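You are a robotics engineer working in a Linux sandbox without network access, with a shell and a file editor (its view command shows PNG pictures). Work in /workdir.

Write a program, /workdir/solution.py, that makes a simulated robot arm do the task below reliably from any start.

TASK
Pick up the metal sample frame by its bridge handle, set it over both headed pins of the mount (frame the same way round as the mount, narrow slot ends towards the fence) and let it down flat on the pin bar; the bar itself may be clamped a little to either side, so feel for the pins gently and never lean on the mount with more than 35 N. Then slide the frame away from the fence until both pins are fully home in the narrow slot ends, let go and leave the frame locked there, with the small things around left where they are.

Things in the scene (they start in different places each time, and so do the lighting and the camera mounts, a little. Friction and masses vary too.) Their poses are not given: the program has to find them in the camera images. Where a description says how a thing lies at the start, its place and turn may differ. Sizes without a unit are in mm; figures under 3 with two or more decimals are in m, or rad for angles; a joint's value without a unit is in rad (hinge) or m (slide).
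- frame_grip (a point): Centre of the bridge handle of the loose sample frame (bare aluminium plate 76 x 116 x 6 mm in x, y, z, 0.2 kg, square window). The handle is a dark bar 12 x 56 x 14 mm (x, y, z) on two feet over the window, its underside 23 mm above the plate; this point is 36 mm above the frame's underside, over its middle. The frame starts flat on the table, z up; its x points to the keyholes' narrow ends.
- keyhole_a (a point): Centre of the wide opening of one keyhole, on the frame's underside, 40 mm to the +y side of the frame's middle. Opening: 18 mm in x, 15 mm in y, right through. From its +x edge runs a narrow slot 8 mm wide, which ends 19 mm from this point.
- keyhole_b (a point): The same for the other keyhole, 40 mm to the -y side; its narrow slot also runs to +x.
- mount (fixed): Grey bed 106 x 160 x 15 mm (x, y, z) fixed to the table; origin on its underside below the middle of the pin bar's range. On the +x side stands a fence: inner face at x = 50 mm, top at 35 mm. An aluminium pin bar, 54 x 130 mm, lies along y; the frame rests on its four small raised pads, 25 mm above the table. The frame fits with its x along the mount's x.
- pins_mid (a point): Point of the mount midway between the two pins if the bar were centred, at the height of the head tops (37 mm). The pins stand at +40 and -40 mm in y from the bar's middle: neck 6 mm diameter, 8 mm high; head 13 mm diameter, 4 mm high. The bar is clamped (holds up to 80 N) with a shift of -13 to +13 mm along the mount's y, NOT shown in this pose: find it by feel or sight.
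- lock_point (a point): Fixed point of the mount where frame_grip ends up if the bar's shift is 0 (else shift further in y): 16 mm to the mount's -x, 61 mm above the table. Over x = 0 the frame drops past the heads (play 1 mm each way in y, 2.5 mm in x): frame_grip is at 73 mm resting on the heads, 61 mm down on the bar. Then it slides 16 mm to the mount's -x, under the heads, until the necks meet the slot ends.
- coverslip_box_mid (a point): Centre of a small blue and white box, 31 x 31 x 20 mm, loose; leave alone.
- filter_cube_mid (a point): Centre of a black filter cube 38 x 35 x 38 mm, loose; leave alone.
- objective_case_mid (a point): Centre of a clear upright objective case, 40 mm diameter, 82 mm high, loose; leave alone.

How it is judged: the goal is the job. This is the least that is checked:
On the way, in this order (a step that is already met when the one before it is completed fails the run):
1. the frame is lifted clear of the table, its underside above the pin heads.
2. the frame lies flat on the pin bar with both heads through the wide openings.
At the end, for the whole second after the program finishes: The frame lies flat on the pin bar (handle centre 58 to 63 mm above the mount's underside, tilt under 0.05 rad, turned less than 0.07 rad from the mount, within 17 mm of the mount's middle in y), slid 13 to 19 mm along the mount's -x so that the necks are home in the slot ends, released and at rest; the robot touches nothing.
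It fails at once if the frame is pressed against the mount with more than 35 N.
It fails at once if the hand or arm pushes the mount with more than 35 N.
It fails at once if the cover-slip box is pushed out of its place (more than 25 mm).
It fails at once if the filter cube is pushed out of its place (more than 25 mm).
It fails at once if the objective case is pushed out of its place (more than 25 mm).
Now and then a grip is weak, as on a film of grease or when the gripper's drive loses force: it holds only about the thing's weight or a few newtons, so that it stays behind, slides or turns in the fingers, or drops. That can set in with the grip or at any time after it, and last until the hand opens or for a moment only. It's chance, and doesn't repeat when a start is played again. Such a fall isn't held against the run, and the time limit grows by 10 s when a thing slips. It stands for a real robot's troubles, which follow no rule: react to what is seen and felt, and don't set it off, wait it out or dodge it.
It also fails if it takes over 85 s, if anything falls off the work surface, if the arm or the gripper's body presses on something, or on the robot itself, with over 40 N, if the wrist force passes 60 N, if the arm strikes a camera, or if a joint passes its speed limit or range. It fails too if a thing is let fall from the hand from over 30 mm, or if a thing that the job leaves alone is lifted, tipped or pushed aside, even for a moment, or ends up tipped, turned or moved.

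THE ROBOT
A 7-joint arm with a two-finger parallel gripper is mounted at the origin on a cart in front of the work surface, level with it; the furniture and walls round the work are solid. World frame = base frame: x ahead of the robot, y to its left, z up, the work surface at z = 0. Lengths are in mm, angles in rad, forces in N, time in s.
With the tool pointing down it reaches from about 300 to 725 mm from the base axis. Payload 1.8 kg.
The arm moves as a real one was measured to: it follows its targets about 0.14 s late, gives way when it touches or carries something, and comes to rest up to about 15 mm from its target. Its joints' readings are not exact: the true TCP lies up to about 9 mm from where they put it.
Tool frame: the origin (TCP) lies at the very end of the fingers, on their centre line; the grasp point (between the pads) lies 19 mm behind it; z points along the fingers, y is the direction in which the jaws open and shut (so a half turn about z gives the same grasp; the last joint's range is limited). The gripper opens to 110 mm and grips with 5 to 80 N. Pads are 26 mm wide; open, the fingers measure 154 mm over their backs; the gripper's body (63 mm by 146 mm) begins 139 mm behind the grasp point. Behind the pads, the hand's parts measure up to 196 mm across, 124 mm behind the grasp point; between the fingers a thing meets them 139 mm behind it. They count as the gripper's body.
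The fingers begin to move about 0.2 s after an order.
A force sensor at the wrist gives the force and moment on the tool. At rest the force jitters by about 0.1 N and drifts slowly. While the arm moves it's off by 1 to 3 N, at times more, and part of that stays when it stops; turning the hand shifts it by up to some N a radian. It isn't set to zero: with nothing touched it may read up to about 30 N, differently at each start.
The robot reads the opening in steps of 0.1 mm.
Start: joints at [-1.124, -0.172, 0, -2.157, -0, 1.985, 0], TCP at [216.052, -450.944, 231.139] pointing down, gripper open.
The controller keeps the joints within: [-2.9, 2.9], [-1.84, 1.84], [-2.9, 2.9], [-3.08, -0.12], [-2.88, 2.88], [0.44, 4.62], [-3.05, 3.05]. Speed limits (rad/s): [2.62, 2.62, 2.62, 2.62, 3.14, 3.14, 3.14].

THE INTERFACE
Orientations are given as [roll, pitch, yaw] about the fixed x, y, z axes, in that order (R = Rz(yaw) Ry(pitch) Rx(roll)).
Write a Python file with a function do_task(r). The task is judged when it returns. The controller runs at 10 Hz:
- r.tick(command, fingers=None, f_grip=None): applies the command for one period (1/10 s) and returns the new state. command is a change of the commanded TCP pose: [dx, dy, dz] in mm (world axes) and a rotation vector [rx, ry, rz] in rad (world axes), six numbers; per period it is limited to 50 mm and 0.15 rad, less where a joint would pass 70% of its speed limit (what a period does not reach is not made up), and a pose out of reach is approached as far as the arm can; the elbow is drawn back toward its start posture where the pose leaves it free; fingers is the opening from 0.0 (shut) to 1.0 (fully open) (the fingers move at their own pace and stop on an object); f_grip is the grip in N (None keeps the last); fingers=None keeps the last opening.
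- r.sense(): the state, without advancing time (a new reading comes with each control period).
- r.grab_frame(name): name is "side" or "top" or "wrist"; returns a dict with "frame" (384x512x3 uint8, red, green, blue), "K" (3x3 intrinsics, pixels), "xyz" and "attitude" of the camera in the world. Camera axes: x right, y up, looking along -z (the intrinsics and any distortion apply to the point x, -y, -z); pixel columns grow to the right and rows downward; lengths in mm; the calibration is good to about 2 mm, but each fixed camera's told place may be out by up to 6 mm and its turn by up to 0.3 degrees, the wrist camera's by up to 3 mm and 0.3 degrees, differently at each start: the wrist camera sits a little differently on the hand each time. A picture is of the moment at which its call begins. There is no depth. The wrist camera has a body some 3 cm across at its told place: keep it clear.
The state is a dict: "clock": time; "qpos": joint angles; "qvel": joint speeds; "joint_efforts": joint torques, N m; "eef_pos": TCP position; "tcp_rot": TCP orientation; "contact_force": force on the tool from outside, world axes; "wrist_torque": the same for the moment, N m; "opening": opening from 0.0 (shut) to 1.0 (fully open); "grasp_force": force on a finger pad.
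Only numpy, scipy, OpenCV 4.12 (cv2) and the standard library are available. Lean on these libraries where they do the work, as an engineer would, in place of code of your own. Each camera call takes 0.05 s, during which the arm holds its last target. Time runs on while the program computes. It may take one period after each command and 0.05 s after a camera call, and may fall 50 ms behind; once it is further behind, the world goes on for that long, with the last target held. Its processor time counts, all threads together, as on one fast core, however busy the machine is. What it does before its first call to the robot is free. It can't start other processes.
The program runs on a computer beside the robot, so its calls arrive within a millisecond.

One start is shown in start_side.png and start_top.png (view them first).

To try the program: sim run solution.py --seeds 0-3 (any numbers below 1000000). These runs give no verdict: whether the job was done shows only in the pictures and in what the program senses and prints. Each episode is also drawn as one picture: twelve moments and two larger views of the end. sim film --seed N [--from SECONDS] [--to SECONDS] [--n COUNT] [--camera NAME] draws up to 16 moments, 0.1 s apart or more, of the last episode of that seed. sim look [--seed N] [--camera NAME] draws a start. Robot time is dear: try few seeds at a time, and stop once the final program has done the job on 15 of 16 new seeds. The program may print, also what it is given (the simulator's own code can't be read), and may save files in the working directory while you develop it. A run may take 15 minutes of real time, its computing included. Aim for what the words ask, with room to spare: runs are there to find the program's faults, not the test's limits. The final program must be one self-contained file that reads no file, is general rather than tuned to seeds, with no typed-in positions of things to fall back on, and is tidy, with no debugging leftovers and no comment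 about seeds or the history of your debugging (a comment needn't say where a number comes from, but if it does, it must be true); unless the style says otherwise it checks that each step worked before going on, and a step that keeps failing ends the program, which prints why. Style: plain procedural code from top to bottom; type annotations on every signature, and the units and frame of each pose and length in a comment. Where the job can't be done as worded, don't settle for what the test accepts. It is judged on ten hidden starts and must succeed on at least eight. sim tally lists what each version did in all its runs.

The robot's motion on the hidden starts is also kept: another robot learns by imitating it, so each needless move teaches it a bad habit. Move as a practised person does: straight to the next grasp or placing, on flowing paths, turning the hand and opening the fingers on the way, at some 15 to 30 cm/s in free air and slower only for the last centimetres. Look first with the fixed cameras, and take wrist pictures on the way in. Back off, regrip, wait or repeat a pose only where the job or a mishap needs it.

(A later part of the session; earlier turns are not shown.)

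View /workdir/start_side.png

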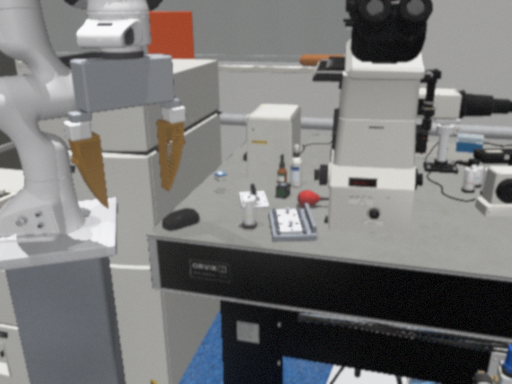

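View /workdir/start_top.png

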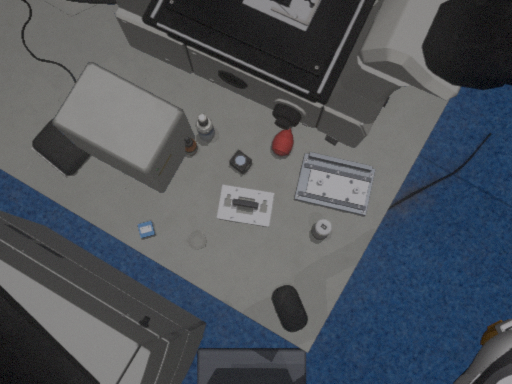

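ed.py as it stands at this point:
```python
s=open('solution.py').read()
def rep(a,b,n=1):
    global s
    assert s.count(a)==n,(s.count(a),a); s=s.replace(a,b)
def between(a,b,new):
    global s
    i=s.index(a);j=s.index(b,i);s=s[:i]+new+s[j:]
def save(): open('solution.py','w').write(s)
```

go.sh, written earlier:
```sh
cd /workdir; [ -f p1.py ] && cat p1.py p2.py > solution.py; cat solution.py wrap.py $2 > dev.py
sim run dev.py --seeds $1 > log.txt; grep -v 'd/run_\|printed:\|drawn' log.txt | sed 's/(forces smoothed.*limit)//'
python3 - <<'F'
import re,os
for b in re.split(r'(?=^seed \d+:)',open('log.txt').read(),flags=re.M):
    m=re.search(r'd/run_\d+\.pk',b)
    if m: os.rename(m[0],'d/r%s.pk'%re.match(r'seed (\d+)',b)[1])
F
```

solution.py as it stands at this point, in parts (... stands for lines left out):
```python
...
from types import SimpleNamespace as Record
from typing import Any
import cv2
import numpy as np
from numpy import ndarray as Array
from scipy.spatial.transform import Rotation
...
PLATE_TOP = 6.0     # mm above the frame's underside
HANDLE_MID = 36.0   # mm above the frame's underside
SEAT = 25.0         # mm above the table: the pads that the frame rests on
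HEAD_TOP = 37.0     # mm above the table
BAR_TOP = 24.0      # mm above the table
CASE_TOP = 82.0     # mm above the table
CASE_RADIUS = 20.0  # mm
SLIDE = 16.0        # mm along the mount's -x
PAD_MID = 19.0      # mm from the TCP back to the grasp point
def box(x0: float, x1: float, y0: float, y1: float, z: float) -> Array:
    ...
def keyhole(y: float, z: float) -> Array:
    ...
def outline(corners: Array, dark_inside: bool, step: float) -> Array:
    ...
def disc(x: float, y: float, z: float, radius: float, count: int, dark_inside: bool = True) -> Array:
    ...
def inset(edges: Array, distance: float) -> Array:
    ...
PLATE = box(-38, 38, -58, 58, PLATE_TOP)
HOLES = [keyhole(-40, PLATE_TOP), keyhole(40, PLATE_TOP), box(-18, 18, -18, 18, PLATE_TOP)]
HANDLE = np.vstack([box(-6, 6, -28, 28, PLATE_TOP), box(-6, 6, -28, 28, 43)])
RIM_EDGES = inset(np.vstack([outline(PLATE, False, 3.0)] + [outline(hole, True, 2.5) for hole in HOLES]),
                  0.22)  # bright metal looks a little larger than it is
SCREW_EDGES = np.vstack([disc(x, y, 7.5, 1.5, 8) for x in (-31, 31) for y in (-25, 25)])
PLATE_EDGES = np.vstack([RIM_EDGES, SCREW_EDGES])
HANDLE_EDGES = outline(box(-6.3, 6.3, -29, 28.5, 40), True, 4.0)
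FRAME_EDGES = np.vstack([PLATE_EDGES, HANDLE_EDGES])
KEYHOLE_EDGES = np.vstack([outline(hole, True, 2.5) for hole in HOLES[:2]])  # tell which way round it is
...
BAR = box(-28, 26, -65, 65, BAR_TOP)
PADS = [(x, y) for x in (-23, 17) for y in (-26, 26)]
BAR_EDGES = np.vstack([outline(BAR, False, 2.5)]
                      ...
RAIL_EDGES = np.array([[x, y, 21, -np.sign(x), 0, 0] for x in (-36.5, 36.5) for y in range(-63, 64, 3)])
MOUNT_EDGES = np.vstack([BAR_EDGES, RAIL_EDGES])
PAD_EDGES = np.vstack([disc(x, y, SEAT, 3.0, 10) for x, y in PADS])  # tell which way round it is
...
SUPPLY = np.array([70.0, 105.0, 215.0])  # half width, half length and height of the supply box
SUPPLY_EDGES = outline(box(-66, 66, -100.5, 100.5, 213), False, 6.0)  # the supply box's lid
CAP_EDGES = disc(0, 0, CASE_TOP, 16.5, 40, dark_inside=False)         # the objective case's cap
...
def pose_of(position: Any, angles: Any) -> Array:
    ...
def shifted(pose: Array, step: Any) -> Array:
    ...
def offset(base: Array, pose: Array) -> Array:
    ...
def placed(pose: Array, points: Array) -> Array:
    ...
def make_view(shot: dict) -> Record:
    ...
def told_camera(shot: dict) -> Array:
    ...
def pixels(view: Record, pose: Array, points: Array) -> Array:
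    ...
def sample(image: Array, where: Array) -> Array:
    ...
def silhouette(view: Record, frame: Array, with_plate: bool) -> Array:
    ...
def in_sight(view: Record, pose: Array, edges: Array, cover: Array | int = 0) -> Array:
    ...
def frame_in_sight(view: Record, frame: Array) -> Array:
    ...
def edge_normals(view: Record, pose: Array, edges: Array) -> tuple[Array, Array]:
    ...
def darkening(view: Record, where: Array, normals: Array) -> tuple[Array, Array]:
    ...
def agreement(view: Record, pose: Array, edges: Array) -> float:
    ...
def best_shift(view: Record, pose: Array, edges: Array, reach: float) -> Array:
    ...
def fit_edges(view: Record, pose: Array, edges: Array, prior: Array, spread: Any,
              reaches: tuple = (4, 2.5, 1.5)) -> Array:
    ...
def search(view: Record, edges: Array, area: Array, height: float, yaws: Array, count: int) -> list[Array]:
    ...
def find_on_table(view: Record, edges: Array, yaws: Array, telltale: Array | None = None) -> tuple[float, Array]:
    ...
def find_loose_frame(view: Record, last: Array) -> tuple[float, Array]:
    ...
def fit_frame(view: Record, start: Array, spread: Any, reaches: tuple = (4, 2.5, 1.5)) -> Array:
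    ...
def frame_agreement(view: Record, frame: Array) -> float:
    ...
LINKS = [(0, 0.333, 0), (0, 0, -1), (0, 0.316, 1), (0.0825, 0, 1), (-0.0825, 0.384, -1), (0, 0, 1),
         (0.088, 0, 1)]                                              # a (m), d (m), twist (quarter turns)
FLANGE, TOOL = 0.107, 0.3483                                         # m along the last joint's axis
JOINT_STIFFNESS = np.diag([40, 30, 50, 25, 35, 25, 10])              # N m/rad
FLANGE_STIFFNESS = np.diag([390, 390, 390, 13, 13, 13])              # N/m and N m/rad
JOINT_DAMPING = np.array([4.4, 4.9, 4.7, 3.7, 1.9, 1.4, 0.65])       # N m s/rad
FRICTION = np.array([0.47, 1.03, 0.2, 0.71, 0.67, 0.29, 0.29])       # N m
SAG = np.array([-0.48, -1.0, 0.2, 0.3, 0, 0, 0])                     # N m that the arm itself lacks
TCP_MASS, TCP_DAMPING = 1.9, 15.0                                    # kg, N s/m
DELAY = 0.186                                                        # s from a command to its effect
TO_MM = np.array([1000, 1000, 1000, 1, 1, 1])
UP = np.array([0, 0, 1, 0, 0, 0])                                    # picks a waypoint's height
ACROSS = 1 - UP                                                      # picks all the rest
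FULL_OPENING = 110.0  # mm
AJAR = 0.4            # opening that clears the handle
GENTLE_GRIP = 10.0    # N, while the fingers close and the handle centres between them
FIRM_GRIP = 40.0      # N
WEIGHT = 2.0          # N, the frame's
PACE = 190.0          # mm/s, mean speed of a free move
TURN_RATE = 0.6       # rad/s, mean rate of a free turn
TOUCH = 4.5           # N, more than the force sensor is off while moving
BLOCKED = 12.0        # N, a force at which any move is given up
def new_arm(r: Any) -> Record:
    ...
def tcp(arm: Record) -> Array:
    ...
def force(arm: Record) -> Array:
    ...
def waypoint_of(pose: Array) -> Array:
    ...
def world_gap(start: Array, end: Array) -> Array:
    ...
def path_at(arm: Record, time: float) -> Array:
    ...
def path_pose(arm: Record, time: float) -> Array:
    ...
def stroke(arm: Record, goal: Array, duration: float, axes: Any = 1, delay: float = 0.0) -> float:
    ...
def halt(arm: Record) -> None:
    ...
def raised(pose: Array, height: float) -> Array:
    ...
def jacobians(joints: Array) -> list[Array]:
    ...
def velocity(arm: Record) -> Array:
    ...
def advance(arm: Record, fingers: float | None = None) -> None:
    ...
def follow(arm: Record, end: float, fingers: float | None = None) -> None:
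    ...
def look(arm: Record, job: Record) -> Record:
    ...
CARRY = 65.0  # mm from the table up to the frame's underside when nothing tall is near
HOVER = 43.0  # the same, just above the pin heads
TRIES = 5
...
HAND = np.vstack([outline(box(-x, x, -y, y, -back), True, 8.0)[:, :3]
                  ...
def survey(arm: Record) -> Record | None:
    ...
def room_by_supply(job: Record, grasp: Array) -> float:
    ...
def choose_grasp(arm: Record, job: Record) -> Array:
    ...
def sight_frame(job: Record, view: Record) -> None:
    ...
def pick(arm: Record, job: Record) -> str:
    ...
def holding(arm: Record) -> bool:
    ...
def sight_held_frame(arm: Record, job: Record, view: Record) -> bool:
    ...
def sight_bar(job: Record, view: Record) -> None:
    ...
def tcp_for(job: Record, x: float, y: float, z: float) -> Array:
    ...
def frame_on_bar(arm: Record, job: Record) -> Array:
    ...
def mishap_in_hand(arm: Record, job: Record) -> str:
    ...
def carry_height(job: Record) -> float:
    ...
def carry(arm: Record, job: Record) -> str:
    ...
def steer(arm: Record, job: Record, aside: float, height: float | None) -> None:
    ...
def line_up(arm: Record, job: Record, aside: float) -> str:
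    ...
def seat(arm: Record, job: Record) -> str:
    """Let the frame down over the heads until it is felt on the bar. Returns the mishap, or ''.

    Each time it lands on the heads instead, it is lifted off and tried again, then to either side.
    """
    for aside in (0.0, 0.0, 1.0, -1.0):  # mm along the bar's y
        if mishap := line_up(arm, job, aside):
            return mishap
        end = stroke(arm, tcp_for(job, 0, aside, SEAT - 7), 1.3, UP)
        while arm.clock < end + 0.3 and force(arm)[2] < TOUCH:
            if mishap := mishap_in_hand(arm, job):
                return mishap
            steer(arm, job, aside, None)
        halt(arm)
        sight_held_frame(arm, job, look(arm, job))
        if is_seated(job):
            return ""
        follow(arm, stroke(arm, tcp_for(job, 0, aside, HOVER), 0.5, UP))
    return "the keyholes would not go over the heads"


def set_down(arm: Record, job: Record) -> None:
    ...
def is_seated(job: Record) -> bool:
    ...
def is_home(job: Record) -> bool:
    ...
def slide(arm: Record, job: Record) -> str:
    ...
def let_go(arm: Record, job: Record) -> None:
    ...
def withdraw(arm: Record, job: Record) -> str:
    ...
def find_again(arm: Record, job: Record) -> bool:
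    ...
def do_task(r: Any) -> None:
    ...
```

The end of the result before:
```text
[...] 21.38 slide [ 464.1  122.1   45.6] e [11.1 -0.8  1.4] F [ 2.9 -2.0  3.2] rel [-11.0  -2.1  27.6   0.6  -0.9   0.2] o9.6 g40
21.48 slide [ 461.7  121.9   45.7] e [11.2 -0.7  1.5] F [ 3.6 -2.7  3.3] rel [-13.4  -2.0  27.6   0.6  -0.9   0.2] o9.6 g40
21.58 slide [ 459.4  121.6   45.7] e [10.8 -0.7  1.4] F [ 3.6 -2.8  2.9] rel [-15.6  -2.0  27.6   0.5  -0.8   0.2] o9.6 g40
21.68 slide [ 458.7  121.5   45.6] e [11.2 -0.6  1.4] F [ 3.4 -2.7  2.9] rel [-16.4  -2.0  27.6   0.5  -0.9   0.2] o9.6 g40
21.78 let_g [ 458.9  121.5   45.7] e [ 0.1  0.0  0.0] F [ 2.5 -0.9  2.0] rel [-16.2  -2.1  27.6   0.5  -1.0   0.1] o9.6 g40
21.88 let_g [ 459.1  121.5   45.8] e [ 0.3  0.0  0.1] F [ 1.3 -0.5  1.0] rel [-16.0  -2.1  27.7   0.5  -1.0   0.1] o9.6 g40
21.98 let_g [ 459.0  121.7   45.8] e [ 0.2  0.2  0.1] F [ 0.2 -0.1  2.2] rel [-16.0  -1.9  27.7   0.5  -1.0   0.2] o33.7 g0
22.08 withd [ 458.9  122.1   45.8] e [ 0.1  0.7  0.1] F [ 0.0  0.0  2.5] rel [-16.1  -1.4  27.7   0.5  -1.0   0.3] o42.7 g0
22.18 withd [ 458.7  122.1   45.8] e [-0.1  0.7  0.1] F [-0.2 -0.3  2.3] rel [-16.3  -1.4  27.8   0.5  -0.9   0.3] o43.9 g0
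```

```bash
cd /workdir && python3 - <<'F'
from ed import *
rep('for aside in (0.0, 0.0, 1.0, -1.0):','for aside in (0.0, 0.0, 2.0, -2.0):')
rep('''        if is_seated(job):
            return ""
        follow(''','''        if is_seated(job):
            job.bar = shifted(job.bar, [0, aside, 0, 0, 0, 0])  # the pins are where they were felt
            return ""
        follow(''')
save()
F
bash go.sh 153 b.py
```

```text
seed 153: ran (18.16 s, 0.36 s of it while the program computed)
  peaks : {'wrist_N': 10.99, 'joint_speed': 0.28}
    The frame is locked on the mount.
    survey@0.5 pick@4.2 carry@6.4 line_up@6.8 line_up@8.9 line_up@11.2 line_up@13.6 seat@14.6 slide@15.6 let_go@15.9 withdraw@16.9
    final [-16.136, -2.617, 26.572, -0.0, -0.007, 0.006]
1 run
```

```bash
cd /workdir && md5sum solution.py && sim run solution.py --seeds 200-203
```

```text
fdee46959883af3c8b55b9cdb24a4a96  solution.py
seed 200: ran (11.35 s, 0.25 s of it while the program computed)
  peaks (forces smoothed over 0.04 s; joint_speed as a share of its limit): {'wrist_N': 9.65, 'joint_speed': 0.29}
  printed:
    The frame is locked on the mount.
seed 201: ran (12.84 s, 0.29 s of it while the program computed)
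  peaks (forces smoothed over 0.04 s; joint_speed as a share of its limit): {'wrist_N': 7.42, 'joint_speed': 0.2}
  printed:
    The frame is locked on the mount.
seed 202: ran (11.09 s, 0.24 s of it while the program computed)
  peaks (forces smoothed over 0.04 s; joint_speed as a share of its limit): {'wrist_N': 8.49, 'joint_speed': 0.4}
  printed:
    The frame is locked on the mount.
seed 203: ran (11.42 s, 0.17 s of it while the program computed)
  peaks (forces smoothed over 0.04 s; joint_speed as a share of its limit): {'wrist_N': 9.63, 'joint_speed': 0.29}
  printed:
    The frame is locked on the mount.
seed 200 drawn, picture: /workdir/pics/film_54_200.png
seed 201 drawn, picture: /workdir/pics/film_54_201.png
seed 202 drawn, picture: /workdir/pics/film_54_202.png
seed 203 drawn, picture: /workdir/pics/film_54_203.png
4 run
```

View /workdir/pics/film_54_201.png

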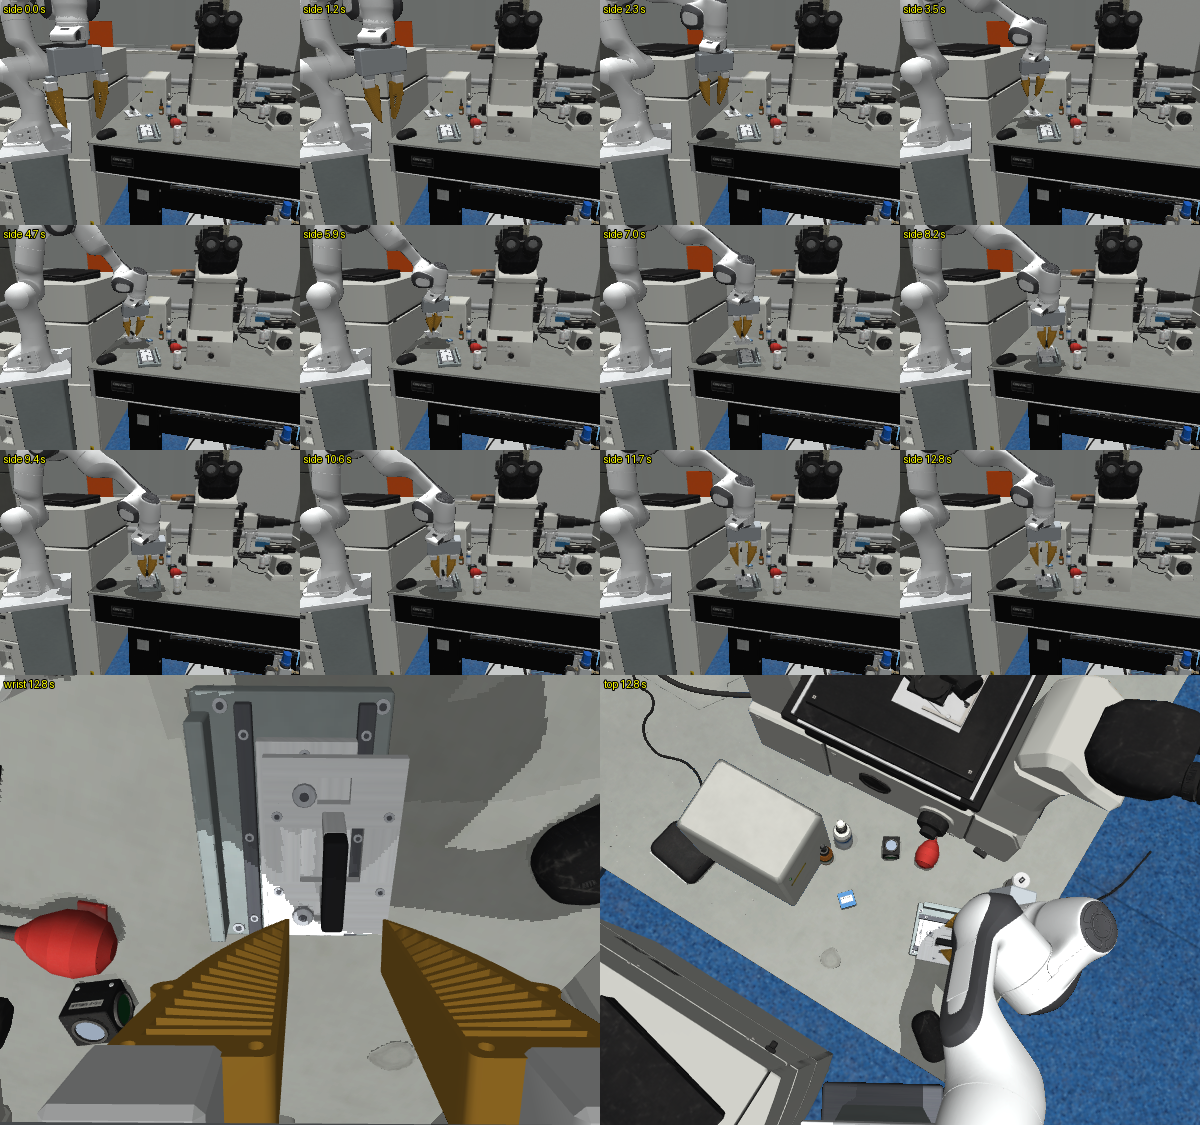

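```bash
cd /workdir && sim run solution.py --seeds 204-207 | sed 's/(forces smoothed.*limit)//' | grep -v printed:
```

```text
seed 204: ran (13.95 s, 0.25 s of it while the program computed)
  peaks : {'wrist_N': 5.44, 'joint_speed': 0.43}
    Mishap: the frame slipped as it was lifted.
    The frame is locked on the mount.
seed 205: ran (11.07 s, 0.27 s of it while the program computed)
  peaks : {'wrist_N': 9.28, 'joint_speed': 0.31}
    The frame is locked on the mount.
seed 206: ran (11.27 s, 0.33 s of it while the program computed)
  peaks : {'wrist_N': 8.54, 'joint_speed': 0.42}
    The frame is locked on the mount.
seed 207: ran (11.79 s, 0.29 s of it while the program computed)
  peaks : {'wrist_N': 8.21, 'joint_speed': 0.27}
    The frame is locked on the mount.
seed 204 drawn, picture: /workdir/pics/film_58_204.png
seed 205 drawn, picture: /workdir/pics/film_58_205.png
seed 206 drawn, picture: /workdir/pics/film_58_206.png
seed 207 drawn, picture: /workdir/pics/film_58_207.png
4 run
```

```bash
cd /workdir && sim film --seed 204 --from 3.6 --to 8.1 --n 16 --camera wrist
```

```text
picture: /workdir/pics/part_2_204.png
```

View /workdir/pics/part_2_204.png

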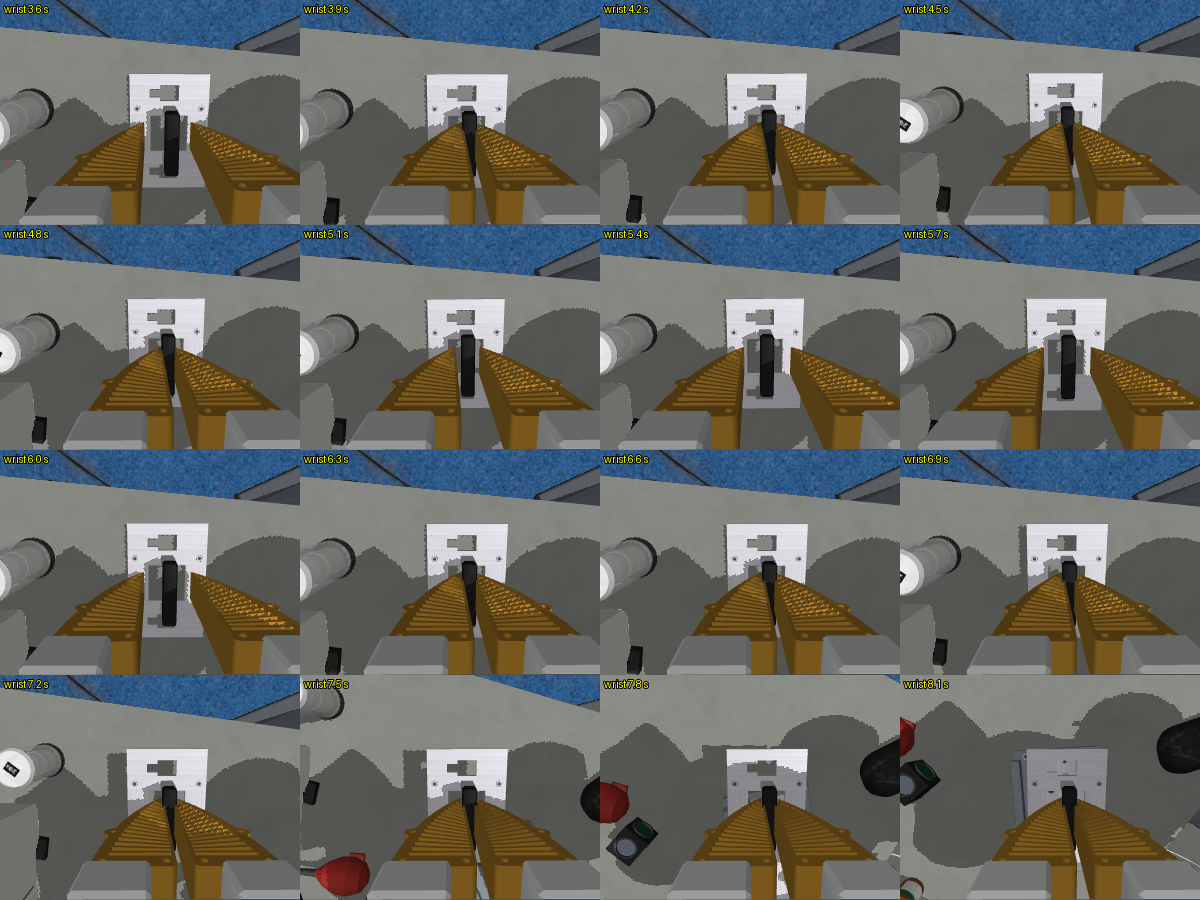

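```bash
cd /workdir && sim run solution.py --seeds 208-211 | sed 's/(forces smoothed.*limit)//' | grep -v printed:
```

```text
seed 208: ran (11.58 s, 0.28 s of it while the program computed)
  peaks : {'wrist_N': 7.62, 'joint_speed': 0.33}
    The frame is locked on the mount.
seed 209: ran (11.33 s, 0.23 s of it while the program computed)
  peaks : {'wrist_N': 9.67, 'joint_speed': 0.32}
    The frame is locked on the mount.
seed 210: ran (11.89 s, 0.24 s of it while the program computed)
  peaks : {'wrist_N': 8.4, 'joint_speed': 0.3}
    The frame is locked on the mount.
seed 211: ran (12.3 s, 0.25 s of it while the program computed)
  peaks : {'wrist_N': 7.42, 'joint_speed': 0.27}
    The frame is locked on the mount.
seed 208 drawn, picture: /workdir/pics/film_62_208.png
seed 209 drawn, picture: /workdir/pics/film_62_209.png
seed 210 drawn, picture: /workdir/pics/film_62_210.png
seed 211 drawn, picture: /workdir/pics/film_62_211.png
4 run
```

```bash
cd /workdir && sim run solution.py --seeds 212-215 | sed 's/(forces smoothed.*limit)//' | grep -v printed: ; python3 - <<'F'
import cv2,glob,numpy as np
ims=[]
for s in range(200,216):
    im=cv2.imread(glob.glob(f'/workdir/pics/film_*_{s}.png')[-1])[675:1000,130:480].copy()
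    cv2.putText(im,str(s),(5,315),0,.7,(0,255,255),2);ims.append(im)
cv2.imwrite('/workdir/a.png',np.vstack([np.hstack(ims[i:i+4]) for i in range(0,16,4)]))
F
sim tally | tail -6; md5sum solution.py
```

View /workdir/a.png

```text
seed 212: ran (12.18 s, 0.23 s of it while the program computed)
  peaks : {'wrist_N': 8.09, 'joint_speed': 0.31}
    The frame is locked on the mount.
seed 213: ran (11.88 s, 0.23 s of it while the program computed)
  peaks : {'wrist_N': 8.34, 'joint_speed': 0.29}
    The frame is locked on the mount.
seed 214: ran (12.05 s, 0.25 s of it while the program computed)
  peaks : {'wrist_N': 9.86, 'joint_speed': 0.25}
    The frame is locked on the mount.
seed 215: ran (12.52 s, 0.27 s of it while the program computed)
  peaks : {'wrist_N': 8.87, 'joint_speed': 0.26}
    The frame is locked on the mount.
seed 212 drawn, picture: /workdir/pics/film_66_212.png
seed 213 drawn, picture: /workdir/pics/film_66_213.png
seed 214 drawn, picture: /workdir/pics/film_66_214.png
seed 215 drawn, picture: /workdir/pics/film_66_215.png
4 run
version 19, dev.py: 1 runs, on seeds 2; peak wrist force 13 N, highest fall 13 mm, largest shift of a thing to be left alone 0 mm
version 20, dev.py: 1 runs, on seeds 9; peak wrist force 9 N, highest fall 16 mm, largest shift of a thing to be left alone 0 mm
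version 21, dev.py: 3 runs, on seeds 44,134,153; peak wrist force 10 N, highest fall 0 mm, largest shift of a thing to be left alone 0 mm
version 22, dev.py: 1 runs, on seeds 153; peak wrist force 16 N, highest fall 0 mm, largest shift of a thing to be left alone 0 mm
version 23, dev.py: 1 runs, on seeds 153; peak wrist force 11 N, highest fall 0 mm, largest shift of a thing to be left alone 0 mm
version 24, solution.py as it stands: 16 runs, on seeds 200-215; peak wrist force 10 N, highest fall 0 mm, largest shift of a thing to be left alone 0 mm
fdee46959883af3c8b55b9cdb24a4a96  solution.py
```

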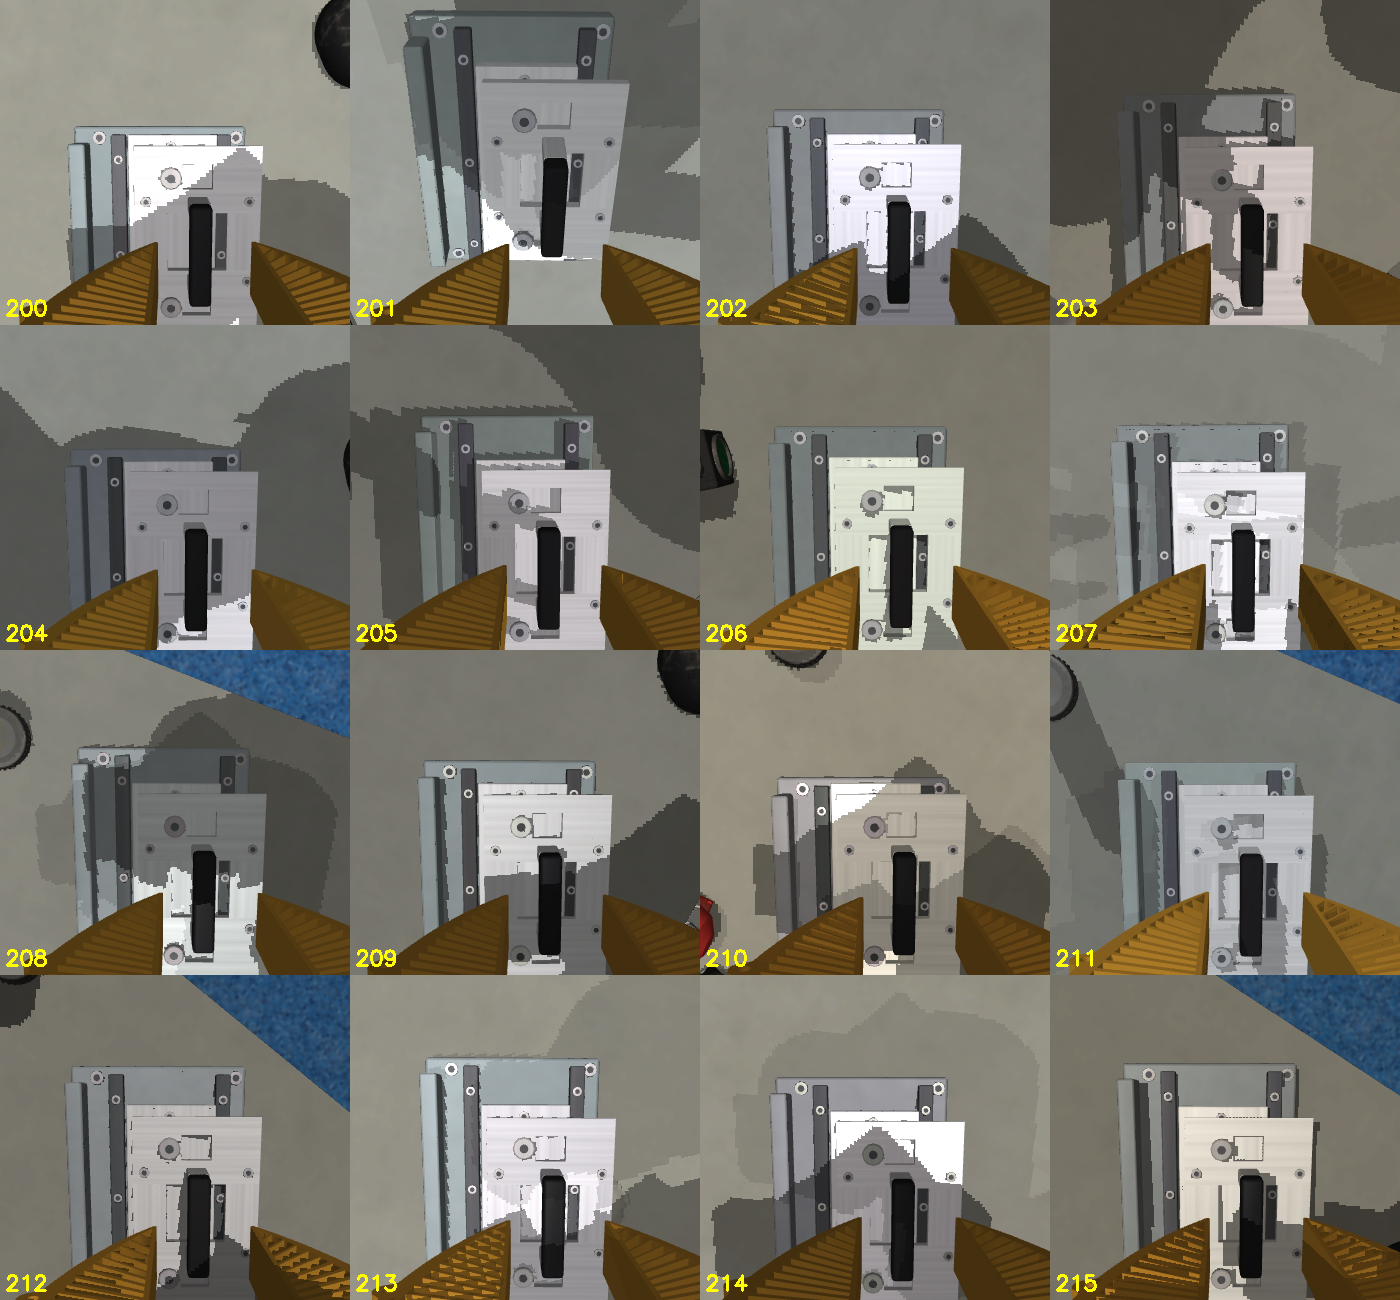

